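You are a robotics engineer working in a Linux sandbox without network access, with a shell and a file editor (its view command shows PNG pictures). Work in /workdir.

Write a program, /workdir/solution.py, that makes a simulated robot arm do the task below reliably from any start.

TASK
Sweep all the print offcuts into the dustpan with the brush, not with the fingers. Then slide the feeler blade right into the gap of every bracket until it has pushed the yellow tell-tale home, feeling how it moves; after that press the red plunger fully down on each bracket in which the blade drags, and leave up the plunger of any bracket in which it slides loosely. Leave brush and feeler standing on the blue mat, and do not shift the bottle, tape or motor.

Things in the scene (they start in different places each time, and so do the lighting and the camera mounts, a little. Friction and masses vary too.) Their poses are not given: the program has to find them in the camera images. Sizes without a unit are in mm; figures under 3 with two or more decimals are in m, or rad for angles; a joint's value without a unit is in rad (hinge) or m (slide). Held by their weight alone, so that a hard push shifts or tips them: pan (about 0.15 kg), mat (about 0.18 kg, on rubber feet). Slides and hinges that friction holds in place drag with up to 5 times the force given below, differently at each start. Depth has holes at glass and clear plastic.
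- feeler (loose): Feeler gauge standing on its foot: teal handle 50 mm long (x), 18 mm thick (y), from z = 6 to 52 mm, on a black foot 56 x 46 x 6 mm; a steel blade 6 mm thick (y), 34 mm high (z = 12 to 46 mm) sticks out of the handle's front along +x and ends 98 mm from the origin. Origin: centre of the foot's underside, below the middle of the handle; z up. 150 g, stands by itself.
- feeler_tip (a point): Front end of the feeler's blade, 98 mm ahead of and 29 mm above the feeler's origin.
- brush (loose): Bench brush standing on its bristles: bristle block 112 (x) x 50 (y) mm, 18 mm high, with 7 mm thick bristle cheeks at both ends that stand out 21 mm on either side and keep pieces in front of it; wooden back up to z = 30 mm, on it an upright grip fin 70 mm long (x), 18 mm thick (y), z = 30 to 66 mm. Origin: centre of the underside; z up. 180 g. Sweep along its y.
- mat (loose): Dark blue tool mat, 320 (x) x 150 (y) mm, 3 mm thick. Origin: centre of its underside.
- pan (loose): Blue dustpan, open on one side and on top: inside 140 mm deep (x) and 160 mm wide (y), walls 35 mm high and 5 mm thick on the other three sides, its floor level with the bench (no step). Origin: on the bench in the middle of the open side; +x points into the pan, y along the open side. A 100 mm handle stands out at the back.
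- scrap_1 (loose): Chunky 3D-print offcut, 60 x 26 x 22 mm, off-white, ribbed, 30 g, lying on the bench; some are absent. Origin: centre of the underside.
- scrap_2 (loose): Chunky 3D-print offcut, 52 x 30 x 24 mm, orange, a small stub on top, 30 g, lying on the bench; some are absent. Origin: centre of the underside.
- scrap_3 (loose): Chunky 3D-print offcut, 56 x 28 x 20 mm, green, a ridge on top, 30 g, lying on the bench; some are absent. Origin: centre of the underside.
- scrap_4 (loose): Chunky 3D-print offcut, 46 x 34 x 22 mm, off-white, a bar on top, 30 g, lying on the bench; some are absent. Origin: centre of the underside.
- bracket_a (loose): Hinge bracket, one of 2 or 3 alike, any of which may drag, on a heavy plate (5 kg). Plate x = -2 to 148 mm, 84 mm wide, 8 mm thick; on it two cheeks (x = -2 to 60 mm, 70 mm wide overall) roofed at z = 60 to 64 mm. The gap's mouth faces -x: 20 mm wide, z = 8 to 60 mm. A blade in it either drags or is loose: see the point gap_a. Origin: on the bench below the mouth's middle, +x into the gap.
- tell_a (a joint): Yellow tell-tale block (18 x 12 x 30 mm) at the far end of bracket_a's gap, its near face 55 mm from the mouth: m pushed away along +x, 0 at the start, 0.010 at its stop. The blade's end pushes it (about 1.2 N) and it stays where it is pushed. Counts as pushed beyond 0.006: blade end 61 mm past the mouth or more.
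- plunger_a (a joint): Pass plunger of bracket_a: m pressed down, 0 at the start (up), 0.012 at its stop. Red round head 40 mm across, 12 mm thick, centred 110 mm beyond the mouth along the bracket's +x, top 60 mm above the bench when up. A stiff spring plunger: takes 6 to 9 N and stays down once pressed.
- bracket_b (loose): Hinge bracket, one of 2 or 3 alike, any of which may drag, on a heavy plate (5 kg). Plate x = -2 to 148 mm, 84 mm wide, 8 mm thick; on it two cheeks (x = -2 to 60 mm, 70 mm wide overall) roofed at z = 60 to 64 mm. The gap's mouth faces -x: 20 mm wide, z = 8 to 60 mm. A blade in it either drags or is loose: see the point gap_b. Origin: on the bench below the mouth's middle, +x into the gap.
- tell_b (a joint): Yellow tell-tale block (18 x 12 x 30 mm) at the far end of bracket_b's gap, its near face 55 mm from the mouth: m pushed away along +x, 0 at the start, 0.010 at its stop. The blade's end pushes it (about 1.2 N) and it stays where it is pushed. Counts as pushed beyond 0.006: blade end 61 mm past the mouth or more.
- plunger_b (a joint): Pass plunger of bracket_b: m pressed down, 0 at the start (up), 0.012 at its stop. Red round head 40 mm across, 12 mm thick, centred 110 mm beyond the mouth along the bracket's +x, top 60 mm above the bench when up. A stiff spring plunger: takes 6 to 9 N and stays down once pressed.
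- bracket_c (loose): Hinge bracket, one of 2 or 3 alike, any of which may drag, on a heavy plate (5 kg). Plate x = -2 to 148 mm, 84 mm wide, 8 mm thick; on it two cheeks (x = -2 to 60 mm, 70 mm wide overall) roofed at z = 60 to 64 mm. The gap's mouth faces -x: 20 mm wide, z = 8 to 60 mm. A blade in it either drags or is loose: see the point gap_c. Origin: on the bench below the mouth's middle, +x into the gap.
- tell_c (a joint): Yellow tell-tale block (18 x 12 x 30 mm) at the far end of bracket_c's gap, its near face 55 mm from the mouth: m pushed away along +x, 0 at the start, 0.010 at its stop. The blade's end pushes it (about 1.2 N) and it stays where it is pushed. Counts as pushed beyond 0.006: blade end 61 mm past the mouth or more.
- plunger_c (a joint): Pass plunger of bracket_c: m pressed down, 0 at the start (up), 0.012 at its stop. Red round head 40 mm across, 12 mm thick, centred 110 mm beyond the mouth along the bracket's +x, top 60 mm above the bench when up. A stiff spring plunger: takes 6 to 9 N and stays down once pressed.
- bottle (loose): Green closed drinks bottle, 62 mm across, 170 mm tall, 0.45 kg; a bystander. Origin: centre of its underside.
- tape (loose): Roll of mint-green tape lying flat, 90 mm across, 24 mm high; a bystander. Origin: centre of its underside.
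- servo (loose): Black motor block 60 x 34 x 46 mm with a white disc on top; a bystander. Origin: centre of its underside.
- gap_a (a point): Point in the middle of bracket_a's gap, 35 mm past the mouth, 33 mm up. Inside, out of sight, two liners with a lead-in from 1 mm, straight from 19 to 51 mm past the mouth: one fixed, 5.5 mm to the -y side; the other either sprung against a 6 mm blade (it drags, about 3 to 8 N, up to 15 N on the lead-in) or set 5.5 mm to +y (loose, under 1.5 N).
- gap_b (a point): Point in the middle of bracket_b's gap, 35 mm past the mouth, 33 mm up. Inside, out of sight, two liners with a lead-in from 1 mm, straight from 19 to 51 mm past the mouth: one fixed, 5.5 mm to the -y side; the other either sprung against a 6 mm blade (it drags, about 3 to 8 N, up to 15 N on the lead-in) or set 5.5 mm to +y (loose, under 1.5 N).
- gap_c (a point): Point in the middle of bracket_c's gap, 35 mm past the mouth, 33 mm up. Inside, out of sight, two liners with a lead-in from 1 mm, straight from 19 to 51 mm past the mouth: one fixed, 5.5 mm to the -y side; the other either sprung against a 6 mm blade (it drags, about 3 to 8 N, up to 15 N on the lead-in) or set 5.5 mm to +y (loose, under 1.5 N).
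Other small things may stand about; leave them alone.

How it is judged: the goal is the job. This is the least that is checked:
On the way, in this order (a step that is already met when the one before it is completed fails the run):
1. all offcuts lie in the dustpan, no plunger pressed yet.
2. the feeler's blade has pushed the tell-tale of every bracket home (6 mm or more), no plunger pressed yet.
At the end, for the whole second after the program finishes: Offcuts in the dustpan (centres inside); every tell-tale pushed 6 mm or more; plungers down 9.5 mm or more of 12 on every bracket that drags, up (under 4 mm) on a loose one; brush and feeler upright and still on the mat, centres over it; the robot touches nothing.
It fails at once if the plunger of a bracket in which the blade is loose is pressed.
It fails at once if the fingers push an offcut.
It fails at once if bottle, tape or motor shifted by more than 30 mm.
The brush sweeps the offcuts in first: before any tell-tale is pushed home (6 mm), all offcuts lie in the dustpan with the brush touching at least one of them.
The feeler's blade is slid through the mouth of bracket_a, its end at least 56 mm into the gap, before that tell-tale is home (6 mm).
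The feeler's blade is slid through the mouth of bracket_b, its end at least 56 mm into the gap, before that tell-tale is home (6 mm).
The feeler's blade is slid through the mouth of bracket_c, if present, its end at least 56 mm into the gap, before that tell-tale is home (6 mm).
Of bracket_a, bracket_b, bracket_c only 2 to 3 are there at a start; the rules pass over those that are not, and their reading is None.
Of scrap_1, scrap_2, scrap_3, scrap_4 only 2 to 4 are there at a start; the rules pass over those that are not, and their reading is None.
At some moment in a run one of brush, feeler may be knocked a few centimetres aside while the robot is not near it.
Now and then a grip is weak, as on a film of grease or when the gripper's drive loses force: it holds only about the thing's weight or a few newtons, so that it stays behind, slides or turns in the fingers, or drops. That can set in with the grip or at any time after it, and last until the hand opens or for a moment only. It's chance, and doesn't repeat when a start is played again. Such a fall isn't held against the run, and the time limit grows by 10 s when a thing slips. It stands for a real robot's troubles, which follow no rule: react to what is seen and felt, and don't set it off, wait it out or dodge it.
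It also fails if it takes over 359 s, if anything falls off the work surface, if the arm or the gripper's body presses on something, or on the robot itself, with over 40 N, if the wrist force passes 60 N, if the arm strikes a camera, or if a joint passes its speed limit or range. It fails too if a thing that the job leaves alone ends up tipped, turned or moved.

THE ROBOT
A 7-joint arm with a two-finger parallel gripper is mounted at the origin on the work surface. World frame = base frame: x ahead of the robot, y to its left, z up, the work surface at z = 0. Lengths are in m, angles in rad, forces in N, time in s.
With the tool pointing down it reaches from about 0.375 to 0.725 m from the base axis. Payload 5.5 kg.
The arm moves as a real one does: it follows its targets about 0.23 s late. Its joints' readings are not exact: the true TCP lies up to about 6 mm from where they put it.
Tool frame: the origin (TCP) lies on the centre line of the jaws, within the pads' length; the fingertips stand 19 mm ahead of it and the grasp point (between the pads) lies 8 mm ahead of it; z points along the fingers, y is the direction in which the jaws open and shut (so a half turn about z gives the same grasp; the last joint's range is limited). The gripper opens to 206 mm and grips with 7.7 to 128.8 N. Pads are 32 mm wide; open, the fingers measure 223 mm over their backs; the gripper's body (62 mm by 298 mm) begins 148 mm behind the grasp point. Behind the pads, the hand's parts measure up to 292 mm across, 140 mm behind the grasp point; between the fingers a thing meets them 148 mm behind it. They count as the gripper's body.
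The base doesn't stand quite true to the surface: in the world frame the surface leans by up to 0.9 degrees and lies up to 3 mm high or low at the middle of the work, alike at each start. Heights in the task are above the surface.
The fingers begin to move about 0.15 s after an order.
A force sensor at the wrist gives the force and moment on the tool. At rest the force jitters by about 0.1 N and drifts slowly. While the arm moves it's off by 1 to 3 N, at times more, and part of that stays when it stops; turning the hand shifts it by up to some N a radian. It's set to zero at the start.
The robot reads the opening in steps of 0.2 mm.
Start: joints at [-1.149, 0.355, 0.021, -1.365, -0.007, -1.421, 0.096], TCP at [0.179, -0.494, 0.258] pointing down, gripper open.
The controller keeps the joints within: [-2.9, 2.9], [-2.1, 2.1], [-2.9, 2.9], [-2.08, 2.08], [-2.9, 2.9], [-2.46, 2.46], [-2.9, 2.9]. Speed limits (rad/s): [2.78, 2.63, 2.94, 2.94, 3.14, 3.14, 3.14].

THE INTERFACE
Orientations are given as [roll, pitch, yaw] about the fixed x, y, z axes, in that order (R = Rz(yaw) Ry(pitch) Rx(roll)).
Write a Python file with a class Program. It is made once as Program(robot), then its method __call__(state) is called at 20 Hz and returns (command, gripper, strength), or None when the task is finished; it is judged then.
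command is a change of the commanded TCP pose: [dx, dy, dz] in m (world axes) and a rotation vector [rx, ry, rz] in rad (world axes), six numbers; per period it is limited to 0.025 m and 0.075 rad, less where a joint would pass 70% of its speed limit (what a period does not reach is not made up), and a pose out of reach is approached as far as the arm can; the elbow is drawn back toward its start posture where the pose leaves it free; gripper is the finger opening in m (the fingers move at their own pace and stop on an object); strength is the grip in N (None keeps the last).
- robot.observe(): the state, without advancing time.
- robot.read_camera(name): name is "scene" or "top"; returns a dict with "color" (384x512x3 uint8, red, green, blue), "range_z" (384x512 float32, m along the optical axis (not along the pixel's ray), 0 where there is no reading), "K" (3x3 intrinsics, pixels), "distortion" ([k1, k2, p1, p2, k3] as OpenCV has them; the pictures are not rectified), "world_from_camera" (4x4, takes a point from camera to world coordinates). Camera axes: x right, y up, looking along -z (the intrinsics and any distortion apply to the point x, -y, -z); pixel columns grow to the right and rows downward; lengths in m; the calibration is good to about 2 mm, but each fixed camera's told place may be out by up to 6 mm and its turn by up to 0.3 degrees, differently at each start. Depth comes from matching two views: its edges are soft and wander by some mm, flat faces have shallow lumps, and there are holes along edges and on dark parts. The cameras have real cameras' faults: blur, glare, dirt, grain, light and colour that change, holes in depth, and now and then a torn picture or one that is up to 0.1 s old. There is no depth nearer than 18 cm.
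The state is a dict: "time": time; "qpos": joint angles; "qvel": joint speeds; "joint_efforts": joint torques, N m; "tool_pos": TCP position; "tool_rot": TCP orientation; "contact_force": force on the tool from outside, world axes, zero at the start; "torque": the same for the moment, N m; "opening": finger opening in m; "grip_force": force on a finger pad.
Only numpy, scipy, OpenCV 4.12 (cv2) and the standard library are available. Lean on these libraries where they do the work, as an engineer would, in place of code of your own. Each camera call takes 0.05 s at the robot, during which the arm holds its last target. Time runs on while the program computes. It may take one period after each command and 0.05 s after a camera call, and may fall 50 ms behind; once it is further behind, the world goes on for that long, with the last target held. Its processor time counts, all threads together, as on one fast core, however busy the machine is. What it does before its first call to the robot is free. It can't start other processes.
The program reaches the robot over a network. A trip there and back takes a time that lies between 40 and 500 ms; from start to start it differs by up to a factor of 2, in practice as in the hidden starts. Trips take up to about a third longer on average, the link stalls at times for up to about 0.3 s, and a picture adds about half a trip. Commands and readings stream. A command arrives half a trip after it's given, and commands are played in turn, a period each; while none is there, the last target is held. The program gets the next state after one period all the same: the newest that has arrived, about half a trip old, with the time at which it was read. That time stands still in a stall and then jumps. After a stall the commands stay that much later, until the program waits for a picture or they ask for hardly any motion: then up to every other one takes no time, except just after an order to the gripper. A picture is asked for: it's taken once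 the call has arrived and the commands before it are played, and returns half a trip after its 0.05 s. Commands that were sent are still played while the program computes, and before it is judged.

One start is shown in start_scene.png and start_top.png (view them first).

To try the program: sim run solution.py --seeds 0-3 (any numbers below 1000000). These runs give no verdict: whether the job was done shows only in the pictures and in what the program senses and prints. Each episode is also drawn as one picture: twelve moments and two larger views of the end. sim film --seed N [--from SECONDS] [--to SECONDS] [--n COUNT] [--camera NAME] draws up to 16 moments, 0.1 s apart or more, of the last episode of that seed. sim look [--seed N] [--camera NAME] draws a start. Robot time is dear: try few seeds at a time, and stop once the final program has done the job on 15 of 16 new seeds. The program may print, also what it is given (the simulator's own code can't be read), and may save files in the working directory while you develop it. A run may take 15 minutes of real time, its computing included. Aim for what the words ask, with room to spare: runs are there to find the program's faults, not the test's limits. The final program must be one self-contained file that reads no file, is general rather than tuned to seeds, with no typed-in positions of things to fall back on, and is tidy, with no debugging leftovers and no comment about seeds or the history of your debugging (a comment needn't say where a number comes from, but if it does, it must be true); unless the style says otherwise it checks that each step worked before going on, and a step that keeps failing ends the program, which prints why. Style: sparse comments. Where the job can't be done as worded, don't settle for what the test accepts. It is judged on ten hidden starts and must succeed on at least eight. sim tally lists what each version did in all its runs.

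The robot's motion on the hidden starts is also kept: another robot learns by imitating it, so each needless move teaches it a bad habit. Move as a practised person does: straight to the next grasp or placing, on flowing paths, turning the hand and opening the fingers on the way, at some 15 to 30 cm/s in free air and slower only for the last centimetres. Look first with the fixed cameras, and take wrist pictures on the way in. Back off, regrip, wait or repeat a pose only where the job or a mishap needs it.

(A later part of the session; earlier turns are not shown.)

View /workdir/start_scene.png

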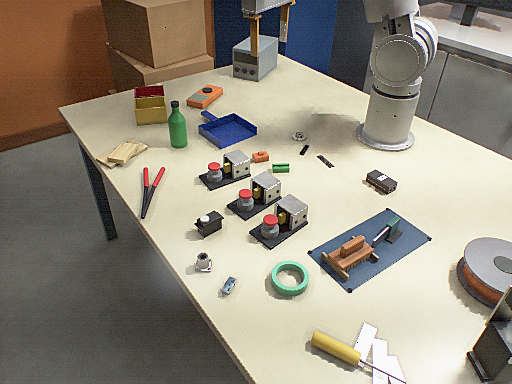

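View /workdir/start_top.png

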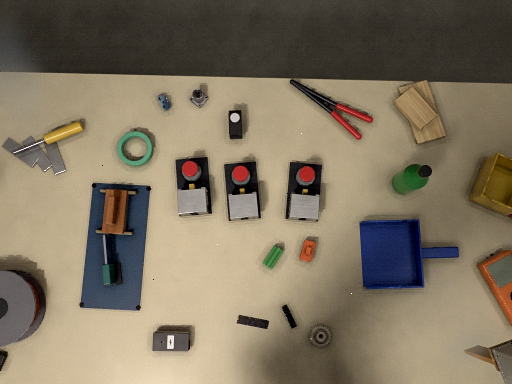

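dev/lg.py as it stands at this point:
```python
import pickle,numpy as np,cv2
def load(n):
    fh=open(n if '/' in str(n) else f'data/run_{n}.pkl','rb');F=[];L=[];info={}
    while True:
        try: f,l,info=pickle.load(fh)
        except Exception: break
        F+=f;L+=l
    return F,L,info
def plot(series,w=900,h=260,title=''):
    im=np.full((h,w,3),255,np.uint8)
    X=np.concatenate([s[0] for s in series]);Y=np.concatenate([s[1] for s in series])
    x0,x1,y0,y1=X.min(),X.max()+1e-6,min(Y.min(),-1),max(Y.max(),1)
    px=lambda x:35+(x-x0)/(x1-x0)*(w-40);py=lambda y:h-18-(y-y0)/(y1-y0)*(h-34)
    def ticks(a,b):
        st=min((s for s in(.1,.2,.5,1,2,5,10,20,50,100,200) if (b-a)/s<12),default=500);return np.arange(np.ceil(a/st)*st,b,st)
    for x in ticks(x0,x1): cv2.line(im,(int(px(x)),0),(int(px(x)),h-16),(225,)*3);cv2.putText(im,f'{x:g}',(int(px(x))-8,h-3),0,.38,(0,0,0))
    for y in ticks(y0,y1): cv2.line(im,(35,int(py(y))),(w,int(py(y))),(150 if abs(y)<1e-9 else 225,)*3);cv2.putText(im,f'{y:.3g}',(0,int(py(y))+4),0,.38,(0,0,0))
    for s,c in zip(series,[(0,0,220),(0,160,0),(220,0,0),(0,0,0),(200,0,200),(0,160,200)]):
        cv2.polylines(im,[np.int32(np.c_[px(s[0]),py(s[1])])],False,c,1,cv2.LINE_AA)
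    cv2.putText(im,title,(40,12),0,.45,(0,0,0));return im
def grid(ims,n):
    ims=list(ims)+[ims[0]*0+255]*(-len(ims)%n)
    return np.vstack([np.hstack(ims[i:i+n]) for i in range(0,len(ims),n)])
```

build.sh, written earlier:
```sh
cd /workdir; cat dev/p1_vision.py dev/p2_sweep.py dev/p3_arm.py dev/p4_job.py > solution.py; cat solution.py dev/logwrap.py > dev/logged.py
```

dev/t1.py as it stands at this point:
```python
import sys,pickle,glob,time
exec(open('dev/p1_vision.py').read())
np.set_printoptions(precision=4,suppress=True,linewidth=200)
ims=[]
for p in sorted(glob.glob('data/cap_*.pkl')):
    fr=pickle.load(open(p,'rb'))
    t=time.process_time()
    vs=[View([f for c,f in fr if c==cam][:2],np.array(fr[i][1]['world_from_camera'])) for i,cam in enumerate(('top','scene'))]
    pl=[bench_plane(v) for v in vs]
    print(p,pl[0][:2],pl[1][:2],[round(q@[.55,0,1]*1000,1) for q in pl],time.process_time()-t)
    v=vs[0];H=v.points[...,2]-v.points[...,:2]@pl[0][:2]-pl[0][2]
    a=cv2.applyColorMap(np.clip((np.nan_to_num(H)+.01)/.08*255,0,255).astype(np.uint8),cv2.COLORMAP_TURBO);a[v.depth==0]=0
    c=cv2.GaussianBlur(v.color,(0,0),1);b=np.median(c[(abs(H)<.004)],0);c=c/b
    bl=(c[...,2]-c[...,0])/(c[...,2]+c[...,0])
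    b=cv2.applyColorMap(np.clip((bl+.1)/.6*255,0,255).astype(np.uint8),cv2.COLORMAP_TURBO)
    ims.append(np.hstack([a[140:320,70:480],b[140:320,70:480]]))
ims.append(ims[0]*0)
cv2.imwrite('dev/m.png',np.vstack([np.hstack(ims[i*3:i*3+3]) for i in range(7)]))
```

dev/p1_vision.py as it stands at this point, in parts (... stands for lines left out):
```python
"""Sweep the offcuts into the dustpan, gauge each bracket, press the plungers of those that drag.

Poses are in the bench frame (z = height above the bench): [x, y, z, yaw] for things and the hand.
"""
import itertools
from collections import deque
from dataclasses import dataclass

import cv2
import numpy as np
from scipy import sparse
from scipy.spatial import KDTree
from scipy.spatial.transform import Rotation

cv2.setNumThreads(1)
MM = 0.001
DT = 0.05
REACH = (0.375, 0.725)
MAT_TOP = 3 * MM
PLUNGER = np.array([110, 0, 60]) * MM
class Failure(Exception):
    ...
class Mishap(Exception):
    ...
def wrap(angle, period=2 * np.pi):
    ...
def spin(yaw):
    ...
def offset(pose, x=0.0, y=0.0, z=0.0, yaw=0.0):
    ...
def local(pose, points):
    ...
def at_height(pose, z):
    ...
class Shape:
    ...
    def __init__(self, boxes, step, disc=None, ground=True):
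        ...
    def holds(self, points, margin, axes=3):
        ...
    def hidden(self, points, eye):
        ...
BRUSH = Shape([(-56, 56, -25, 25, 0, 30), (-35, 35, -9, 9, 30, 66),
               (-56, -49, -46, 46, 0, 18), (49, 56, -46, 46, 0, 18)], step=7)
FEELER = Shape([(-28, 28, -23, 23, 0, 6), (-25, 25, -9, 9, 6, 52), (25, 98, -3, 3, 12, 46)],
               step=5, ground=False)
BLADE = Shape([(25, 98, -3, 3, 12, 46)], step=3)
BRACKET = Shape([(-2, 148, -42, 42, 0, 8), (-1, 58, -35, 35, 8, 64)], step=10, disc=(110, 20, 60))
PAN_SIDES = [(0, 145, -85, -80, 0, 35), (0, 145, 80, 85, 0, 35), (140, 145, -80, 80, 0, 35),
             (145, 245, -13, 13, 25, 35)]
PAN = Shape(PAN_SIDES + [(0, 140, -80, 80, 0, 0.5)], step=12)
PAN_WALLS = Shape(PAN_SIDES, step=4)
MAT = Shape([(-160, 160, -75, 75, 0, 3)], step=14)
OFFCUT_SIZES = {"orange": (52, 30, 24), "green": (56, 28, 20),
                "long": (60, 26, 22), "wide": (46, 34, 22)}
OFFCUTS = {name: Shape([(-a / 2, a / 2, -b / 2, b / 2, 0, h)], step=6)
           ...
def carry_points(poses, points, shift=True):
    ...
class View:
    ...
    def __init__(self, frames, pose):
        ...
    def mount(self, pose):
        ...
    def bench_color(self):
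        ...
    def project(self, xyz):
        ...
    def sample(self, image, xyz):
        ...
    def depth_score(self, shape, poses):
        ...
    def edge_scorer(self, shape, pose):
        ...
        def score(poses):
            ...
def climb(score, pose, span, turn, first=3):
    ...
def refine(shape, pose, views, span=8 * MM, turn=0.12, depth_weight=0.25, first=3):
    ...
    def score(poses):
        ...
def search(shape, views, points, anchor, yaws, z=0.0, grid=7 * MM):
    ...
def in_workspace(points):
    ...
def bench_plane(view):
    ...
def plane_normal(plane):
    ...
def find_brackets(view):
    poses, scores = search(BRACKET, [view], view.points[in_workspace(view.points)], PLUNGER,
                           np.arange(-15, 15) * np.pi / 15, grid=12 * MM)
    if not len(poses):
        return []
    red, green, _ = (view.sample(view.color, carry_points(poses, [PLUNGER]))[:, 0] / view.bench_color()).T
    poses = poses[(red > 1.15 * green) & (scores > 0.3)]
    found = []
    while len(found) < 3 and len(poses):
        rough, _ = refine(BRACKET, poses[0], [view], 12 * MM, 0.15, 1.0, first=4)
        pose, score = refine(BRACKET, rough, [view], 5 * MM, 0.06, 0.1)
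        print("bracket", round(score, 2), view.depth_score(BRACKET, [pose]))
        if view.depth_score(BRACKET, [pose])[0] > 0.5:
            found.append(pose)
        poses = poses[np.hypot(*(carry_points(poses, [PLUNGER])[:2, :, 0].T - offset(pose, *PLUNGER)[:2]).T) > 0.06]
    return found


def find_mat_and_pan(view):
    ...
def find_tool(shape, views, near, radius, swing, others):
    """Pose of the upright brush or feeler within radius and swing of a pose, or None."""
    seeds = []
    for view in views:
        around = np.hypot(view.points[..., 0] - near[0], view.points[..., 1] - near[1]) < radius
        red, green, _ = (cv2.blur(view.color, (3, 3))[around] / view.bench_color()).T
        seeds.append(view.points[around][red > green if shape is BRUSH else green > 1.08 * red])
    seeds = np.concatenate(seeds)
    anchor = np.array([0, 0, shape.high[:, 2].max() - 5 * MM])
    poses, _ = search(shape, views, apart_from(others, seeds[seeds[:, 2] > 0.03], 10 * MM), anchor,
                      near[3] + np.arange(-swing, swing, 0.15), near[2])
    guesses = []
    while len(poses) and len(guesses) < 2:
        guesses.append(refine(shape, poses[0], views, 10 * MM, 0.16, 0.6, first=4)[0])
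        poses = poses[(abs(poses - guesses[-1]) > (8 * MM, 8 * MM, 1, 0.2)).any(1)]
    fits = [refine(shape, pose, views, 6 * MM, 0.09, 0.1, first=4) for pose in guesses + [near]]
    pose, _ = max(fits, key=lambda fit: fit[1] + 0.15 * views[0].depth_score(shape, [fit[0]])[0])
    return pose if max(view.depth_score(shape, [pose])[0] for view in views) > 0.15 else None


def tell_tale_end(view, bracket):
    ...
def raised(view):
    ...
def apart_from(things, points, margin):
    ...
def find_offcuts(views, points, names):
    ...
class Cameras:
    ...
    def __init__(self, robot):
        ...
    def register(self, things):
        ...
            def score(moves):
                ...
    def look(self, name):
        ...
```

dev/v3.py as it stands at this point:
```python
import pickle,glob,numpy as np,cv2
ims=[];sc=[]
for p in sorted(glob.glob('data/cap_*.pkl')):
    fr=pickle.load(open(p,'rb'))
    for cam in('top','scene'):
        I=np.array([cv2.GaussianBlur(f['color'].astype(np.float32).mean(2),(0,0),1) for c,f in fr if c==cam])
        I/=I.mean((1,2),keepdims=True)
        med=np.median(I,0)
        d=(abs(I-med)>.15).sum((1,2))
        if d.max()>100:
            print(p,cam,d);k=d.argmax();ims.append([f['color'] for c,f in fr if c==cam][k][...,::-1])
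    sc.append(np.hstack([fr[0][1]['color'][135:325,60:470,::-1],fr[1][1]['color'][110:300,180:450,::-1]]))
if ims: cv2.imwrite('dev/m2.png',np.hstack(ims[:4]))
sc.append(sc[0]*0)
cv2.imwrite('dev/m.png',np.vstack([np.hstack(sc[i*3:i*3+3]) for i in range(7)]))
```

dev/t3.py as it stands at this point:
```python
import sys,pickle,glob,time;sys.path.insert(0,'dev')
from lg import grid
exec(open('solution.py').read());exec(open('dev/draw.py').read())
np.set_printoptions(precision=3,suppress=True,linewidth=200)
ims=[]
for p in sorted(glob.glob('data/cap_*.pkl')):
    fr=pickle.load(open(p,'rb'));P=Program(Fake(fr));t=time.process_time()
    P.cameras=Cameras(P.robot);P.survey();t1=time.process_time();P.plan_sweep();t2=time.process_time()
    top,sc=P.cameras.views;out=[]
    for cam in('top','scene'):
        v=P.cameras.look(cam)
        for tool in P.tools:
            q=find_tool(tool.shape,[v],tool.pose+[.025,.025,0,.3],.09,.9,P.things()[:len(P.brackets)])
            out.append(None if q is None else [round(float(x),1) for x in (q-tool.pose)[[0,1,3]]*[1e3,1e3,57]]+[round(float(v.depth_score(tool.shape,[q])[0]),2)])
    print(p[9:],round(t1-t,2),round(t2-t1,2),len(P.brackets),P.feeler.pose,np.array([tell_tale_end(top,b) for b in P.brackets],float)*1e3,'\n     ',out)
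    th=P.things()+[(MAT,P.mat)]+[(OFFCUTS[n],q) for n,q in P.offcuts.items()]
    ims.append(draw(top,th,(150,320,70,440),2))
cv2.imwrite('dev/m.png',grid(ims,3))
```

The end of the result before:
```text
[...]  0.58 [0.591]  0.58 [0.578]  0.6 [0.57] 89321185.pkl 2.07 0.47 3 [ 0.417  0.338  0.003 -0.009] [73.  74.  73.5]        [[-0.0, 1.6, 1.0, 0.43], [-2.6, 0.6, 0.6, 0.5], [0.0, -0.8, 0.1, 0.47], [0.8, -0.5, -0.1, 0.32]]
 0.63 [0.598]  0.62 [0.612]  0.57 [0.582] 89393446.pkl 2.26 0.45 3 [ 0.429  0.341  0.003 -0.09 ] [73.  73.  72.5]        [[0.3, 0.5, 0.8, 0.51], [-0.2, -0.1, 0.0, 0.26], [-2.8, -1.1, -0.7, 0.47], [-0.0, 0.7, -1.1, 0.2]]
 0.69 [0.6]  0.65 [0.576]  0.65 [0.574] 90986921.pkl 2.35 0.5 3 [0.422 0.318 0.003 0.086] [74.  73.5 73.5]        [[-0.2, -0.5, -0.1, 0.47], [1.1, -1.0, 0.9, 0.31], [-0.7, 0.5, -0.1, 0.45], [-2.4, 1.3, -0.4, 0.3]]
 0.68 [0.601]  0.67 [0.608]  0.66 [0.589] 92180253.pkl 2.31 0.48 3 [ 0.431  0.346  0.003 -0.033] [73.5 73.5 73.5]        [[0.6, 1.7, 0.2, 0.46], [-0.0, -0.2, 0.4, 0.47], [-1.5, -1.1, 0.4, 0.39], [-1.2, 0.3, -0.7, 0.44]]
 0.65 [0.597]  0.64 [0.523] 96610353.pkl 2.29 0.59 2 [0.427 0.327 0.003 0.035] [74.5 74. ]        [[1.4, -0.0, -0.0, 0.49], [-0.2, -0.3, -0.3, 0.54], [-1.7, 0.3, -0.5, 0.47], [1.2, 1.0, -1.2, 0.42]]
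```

```bash
cd /workdir; python3 - <<'E'
s=open('dev/p1_vision.py').read()
s=s.replace('''        pose, score = refine(BRACKET, rough, [view], 5 * MM, 0.06, 0.1)
        print("bracket", round(score, 2), view.depth_score(BRACKET, [pose]))
        if view.depth_score(BRACKET, [pose])[0] > 0.5:''','''        pose, _ = refine(BRACKET, rough, [view], 5 * MM, 0.06, 0.1)
        if view.depth_score(BRACKET, [pose])[0] > 0.38:''')
s=s.replace('''    return pose if max(view.depth_score(shape, [pose])[0] for view in views) > 0.15 else None
''','''    solid = max(climb(partial(view.depth_score, shape), pose, 5 * MM, 0.05, first=1)[1] for view in views)
    return pose if solid > 0.22 else None
''').replace("from dataclasses import dataclass\n","from dataclasses import dataclass\nfrom functools import partial\n")
open('dev/p1_vision.py','w').write(s)
E
sh dev/build.sh; time sim run dev/logged.py --seeds 1-4
```

```text
seed 1: ran (67.0 s, 0.45 s of it while the program computed)
  peaks (forces smoothed over 0.04 s; joint_speed as a share of its limit): {'wrist_N': 46.74, 'joint_speed': 0.31}
  printed:
    log 85427996
    sight [(np.float64(5.0), np.float32(0.24)), (np.float64(-1.3), np.float32(0.33)), (np.float64(0.0), np.float32(0.55))]
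    stop 63.7 10.2
    drag [2.6 1.8] lean [4.1 2.5]
    stop 63.9 4.7
    drag [ 0.1 -0.2] lean [0.4 0.2]
    Bracket 1 is loose.
    stop 62.5 19.4
    drag [10.6 14.1] lean [2.1 3.2]
    Bracket 2 drags.
    stop 62.4 8.3
    drag [-0.2  0.3] lean [0.4 0.5]
    Bracket 3 is loose.
    tell 0.084
    tell 0.0835
    tell 0.084
    press 0.06616878748321023 0.012020758397355155 19.153213189041075
    The feeler has been knocked aside.
    Done.
seed 2: ran (17.42 s, 1.12 s of it while the program computed)
  peaks (forces smoothed over 0.04 s; joint_speed as a share of its limit): {'wrist_N': 8.46, 'joint_speed': 0.28}
  printed:
    log 76197792
    Stopped: there is no room for the brush behind the offcuts.
seed 3: ran (56.46 s, 0.69 s of it while the program computed)
  peaks (forces smoothed over 0.04 s; joint_speed as a share of its limit): {'wrist_N': 42.21, 'joint_speed': 0.28}
  printed:
    log 82976450
    sight [(np.float64(-0.3), np.float32(0.26)), (np.float64(-5.0), np.float32(0.31)), (np.float64(-1.7), np.float32(0.55))]
    stop 65.9 18.9
    drag [14.2 15.5] lean [2.2 2.9]
    Bracket 1 drags.
    stop 65.5 20.1
    drag [ 8.1 15.2] lean [5.1 3.3]
    Bracket 2 drags.
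    stop 64.2 7.9
    drag [ 0.5 -0.4] lean [0.2 0.4]
    Bracket 3 is loose.
    tell 0.083
    tell 0.083
    tell 0.0825
    press 0.06164035323612583 0.011842720375959744 18.532058134290025
    press 0.06147814855741717 0.012014513081810362 16.287129701364773
    Done.
seed 4: ran (17.77 s, 0.98 s of it while the program computed)
  peaks (forces smoothed over 0.04 s; joint_speed as a share of its limit): {'wrist_N': 3.95, 'joint_speed': 0.26}
  printed:
    log 81977311
    Stopped: there is no room for the brush behind the offcuts.
seed 1 drawn, picture: /workdir/pics/film_29_1.png
seed 2 drawn, picture: /workdir/pics/film_29_2.png
seed 3 drawn, picture: /workdir/pics/film_29_3.png
seed 4 drawn, picture: /workdir/pics/film_29_4.png
4 run

real	1m41.551s
user	0m0.033s
sys	0m0.007s
```

View /workdir/pics/film_29_1.png

```bash
cd /workdir; cat > dev/rep.py <<'E'
"""timeline + pictures of logged runs"""
import sys;sys.path.insert(0,'dev')
from lg import *
ims=[];pics=[]
for n in sys.argv[1:]:
    F,L,info=load(n)
    t=np.array([l['st']['time'] for l in L]);f=np.array([l['force'] for l in L]);P=np.array([l['pose'] for l in L]);T=np.array([l['target'] for l in L]);tag=[l['tag'] for l in L]
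    op=np.array([l['st']['opening'] for l in L]);gf=np.array([l['st']['grip_force'] for l in L])
    sp=np.r_[0,np.linalg.norm(np.diff(P[:,:3],axis=0),axis=1)/np.maximum(np.diff(t),.04)]
    ims.append(plot([(t,f[:,i]) for i in range(3)],1900,230,n+' force'))
    ims.append(plot([(t,np.minimum(sp*100,40)),(t,P[:,2]*100),(t,op*100),(t,gf/3)],1900,170,'speed cm/s, z cm, opening cm, grip/3'))
    pics+=[cv2.putText(fr['color'][40:340,20:500,::-1].copy(),f'{i} {t[min(k,len(L)-1)]:.1f} {tag[min(k,len(L)-1)]}',(5,20),0,.6,(0,0,255),2) for i,(c,fr,k) in enumerate(F)][2:]
cv2.imwrite('dev/m.png',np.vstack(ims));cv2.imwrite('dev/m2.png',grid(pics[:28],4))
E
python3 dev/rep.py 76197792 81977311 85427996 82976450
```

View /workdir/dev/m.png

View /workdir/dev/m2.png

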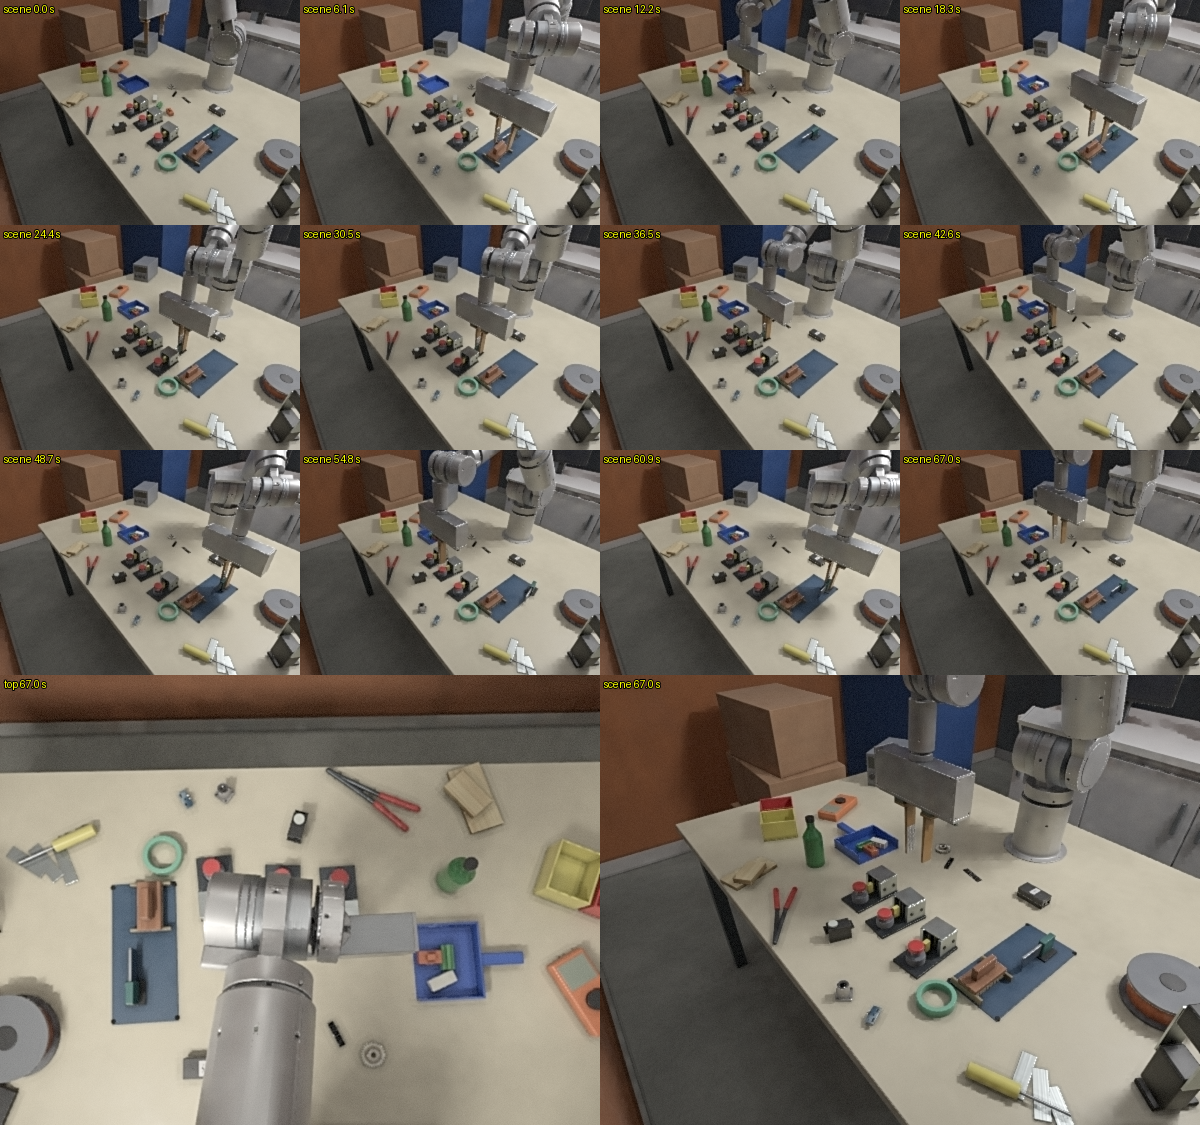

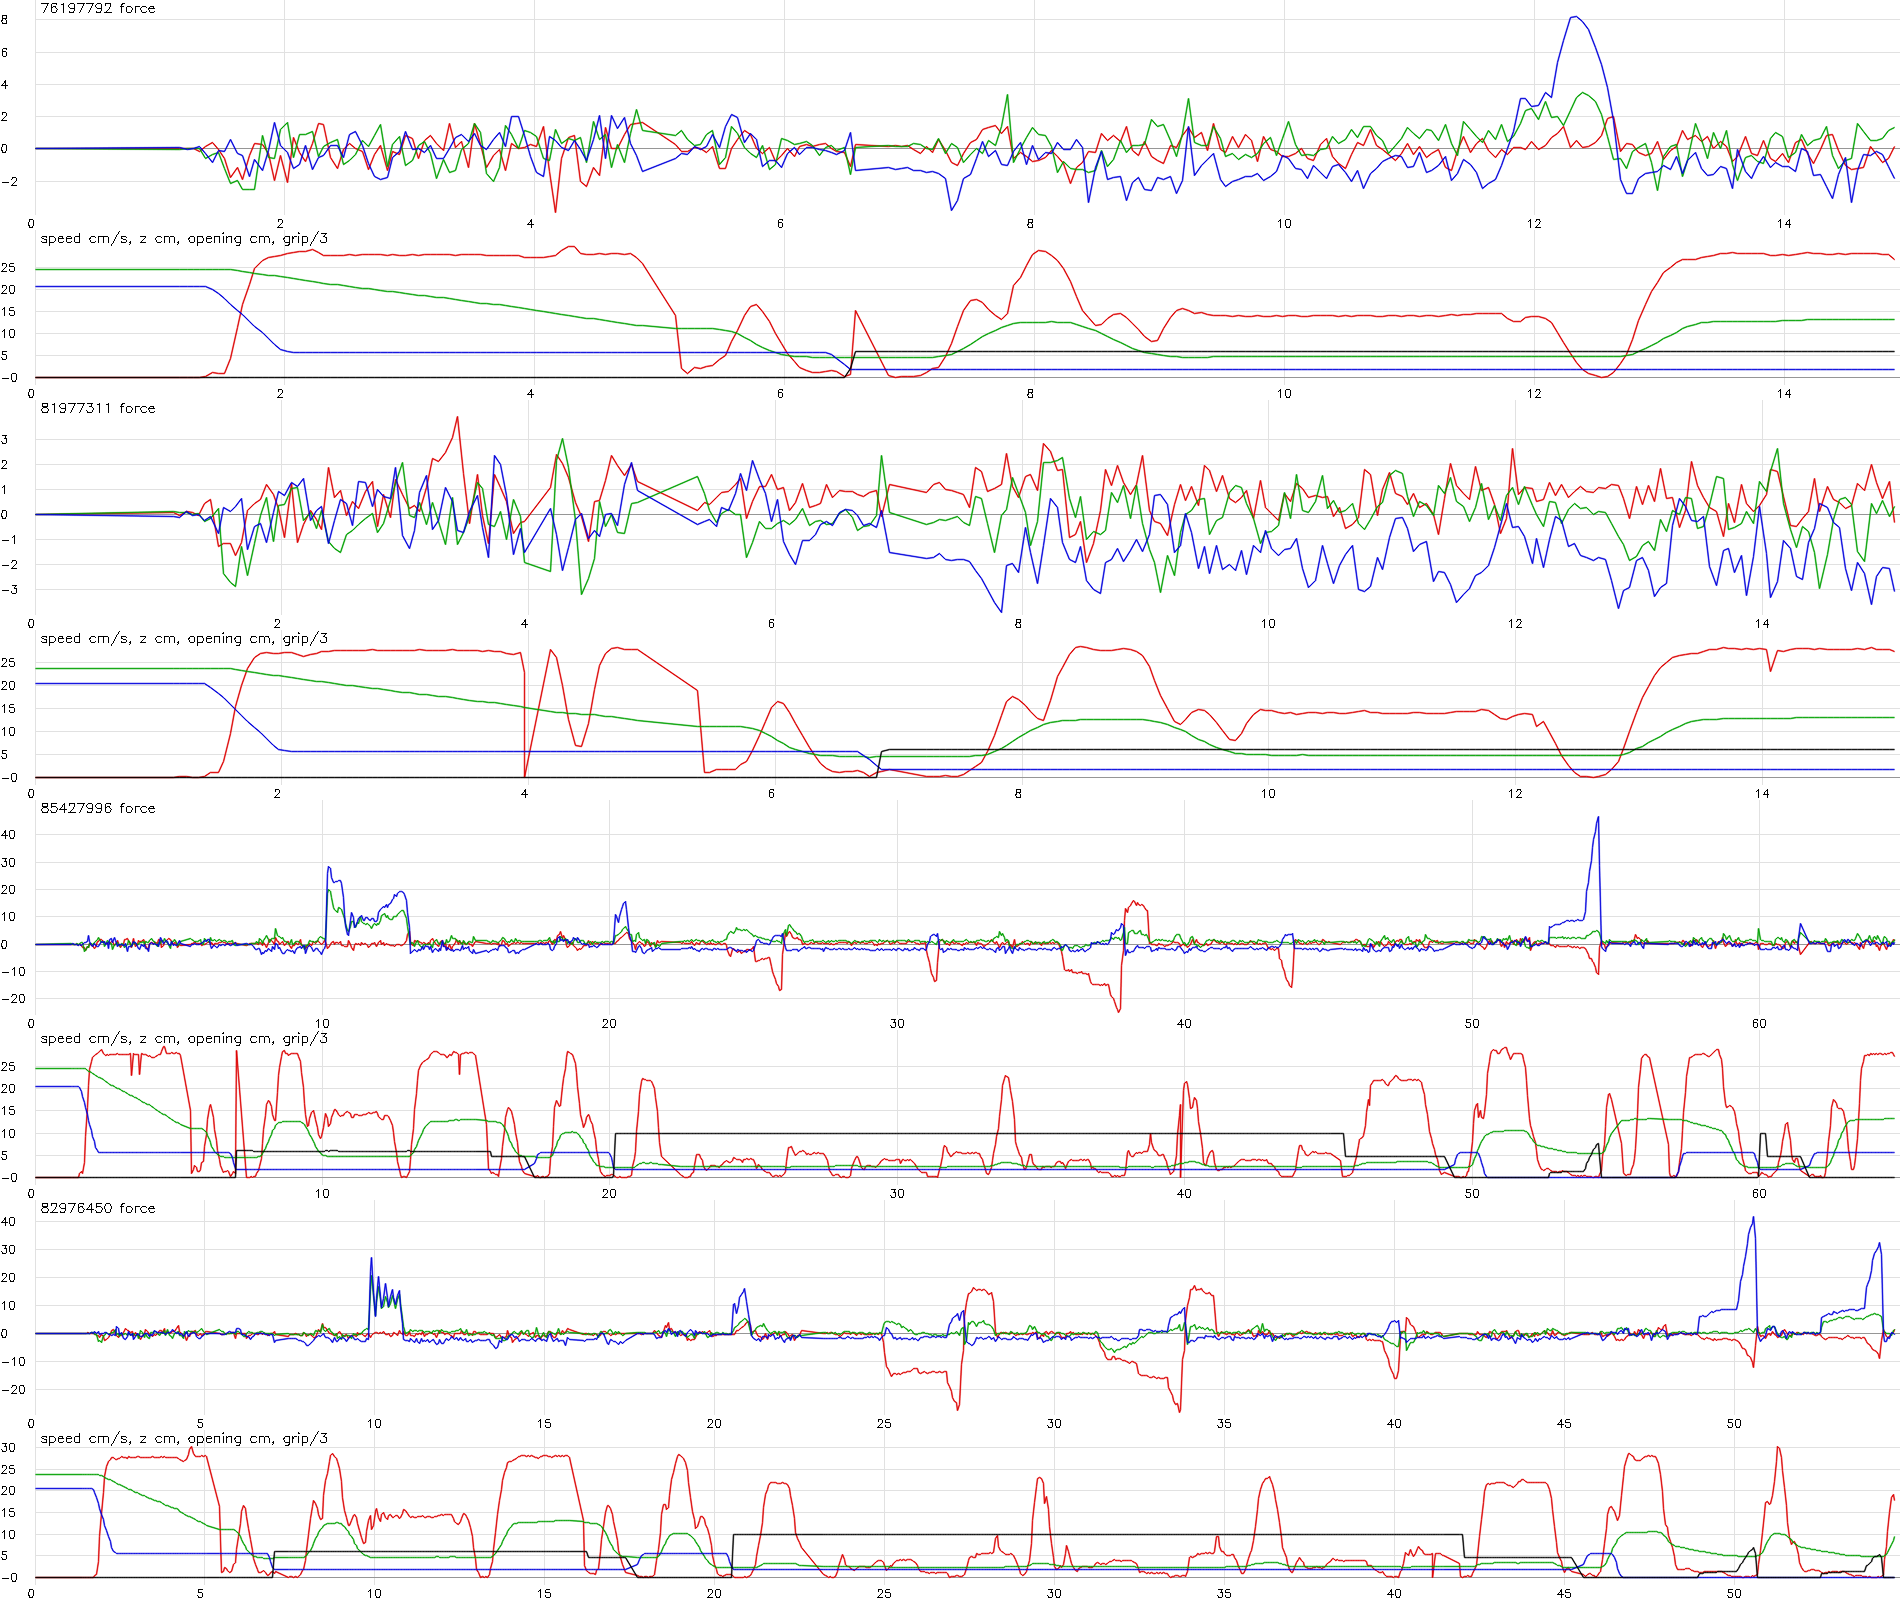

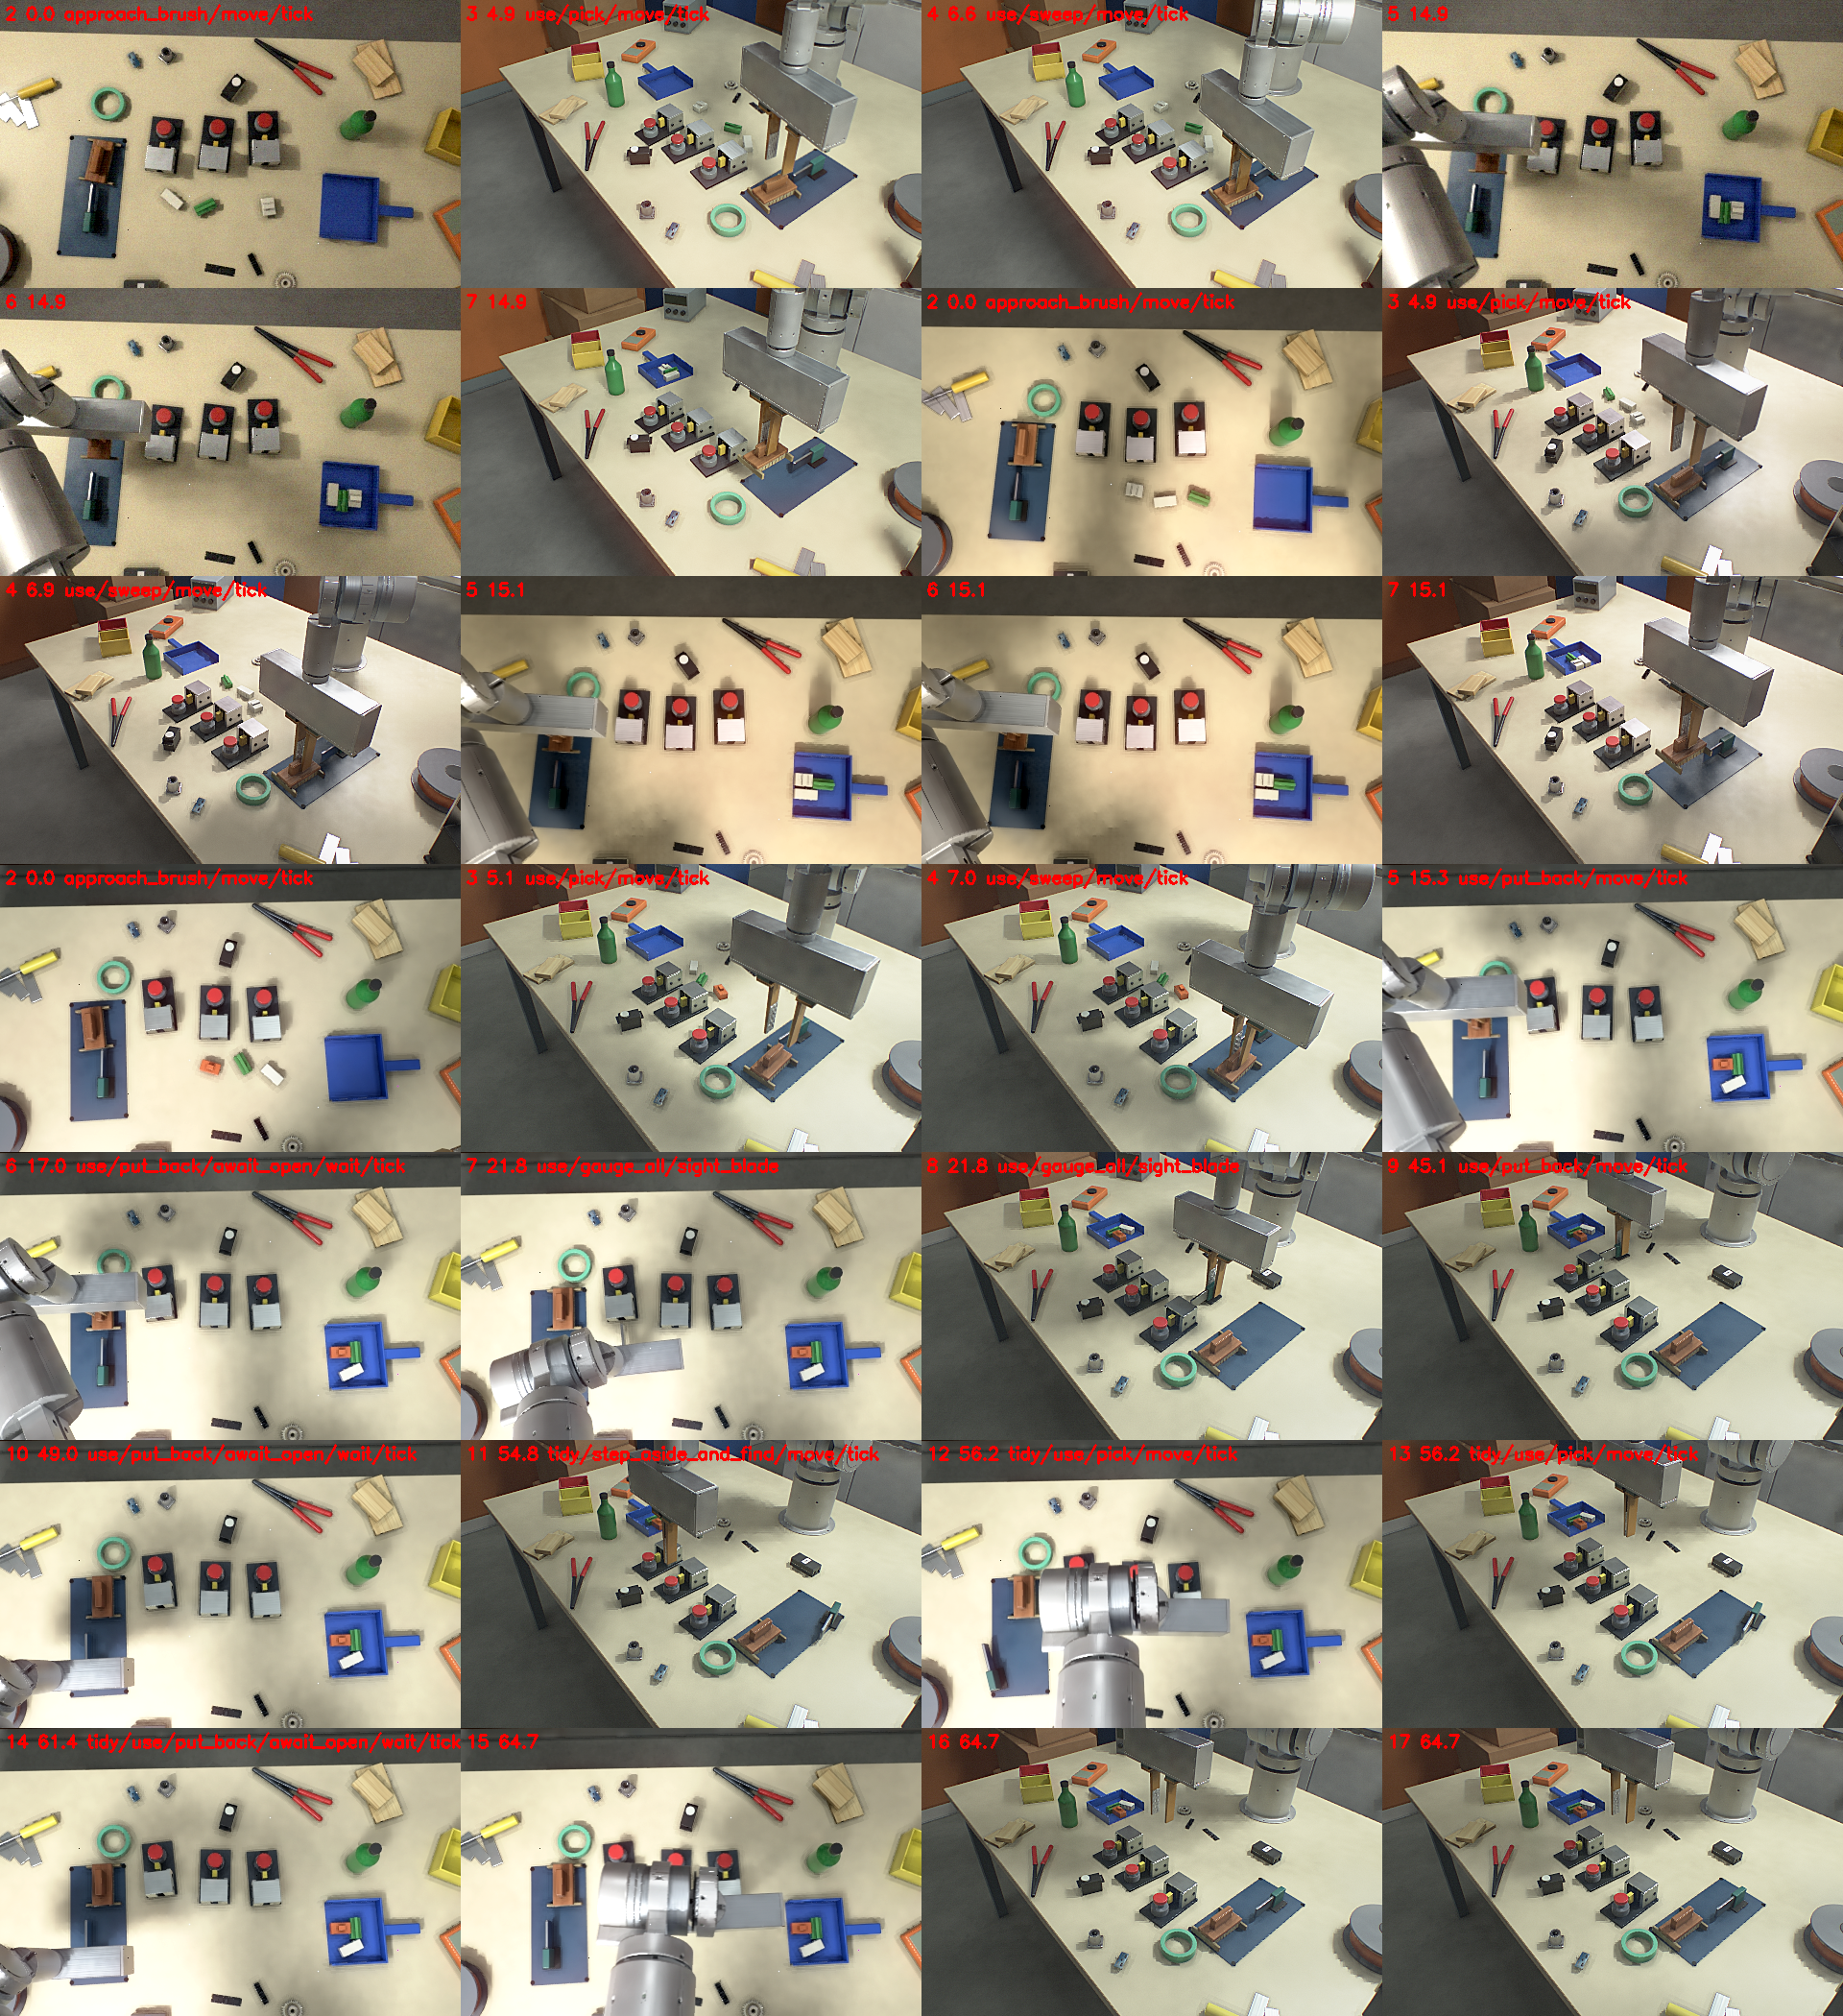

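```bash
cd /workdir; cat > dev/a3.py <<'E'
import sys;sys.path.insert(0,'dev')
from lg import *
exec(open('solution.py').read());exec(open('dev/draw.py').read())
np.set_printoptions(precision=3,suppress=True,linewidth=200)
ims=[];pl=[]
for n in sys.argv[1:]:
    F,L,info=load(n)
    P=Program(Fake([(c,f) for c,f,k in F[:3]]+[(c,f) for c,f,k in F[5:]]));P.cameras=Cameras(P.robot);P.survey()
    v=P.cameras.look('top');low=raised(v)[0];low=low[in_workspace(low)]
    P.robot.fr=[(c,f) for c,f,k in F[5:]]*3
    print(P.swept(),{k:local(P.pan,p) for k,p in P.offcuts.items()},P.cameras.tilt.apply([0,0,1]))
    im=draw(v,[(PAN,P.pan)]+[(OFFCUTS[k],p) for k,p in P.offcuts.items()],(0,384,0,512),2)
    u,w,_=v.project(low.T[:,None])
    for a,b in zip(u[0],w[0]): im[int(b*2),int(a*2)]=(255,255,0)
    ims.append(im[200:700,60:960])
    t=np.array([l['st']['time'] for l in L]);f=np.array([l['force'] for l in L]);Q=np.array([l['pose'] for l in L]);T=np.array([l['target'] for l in L]);m=(t>6)&(t<14)&(Q[:,2]<.056)
    pl.append(plot([(t[m],Q[m,2]*1e3-42),(t[m],T[m,2]*1e3-42),(t[m],f[m,2]/2)],900,250))
cv2.imwrite('dev/m.png',np.vstack([grid(ims,2),grid(pl,2)]))
E
python3 dev/a3.py 76197792 81977311 85427996 82976450
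```

View /workdir/dev/m.png

```text
False {'green': array([ 0.045, -0.008,  0.   ]), 'wide': array([ 0.087, -0.006,  0.   ]), 'long': array([0.146, 0.017, 0.   ])} [ 0.002 -0.013  1.   ]
False {'green': array([0.077, 0.006, 0.   ]), 'wide': array([0.026, 0.012, 0.   ]), 'long': array([0.155, 0.019, 0.   ])} [ 0.006 -0.01   1.   ]
True {'long': array([ 0.058, -0.043,  0.   ]), 'orange': array([0.034, 0.01 , 0.   ]), 'green': array([0.074, 0.009, 0.   ])} [ 0.003 -0.014  1.   ]
True {'green': array([ 0.067, -0.027,  0.   ]), 'orange': array([ 0.028, -0.005,  0.   ]), 'wide': array([0.038, 0.037, 0.   ])} [ 0.003 -0.007  1.   ]
```

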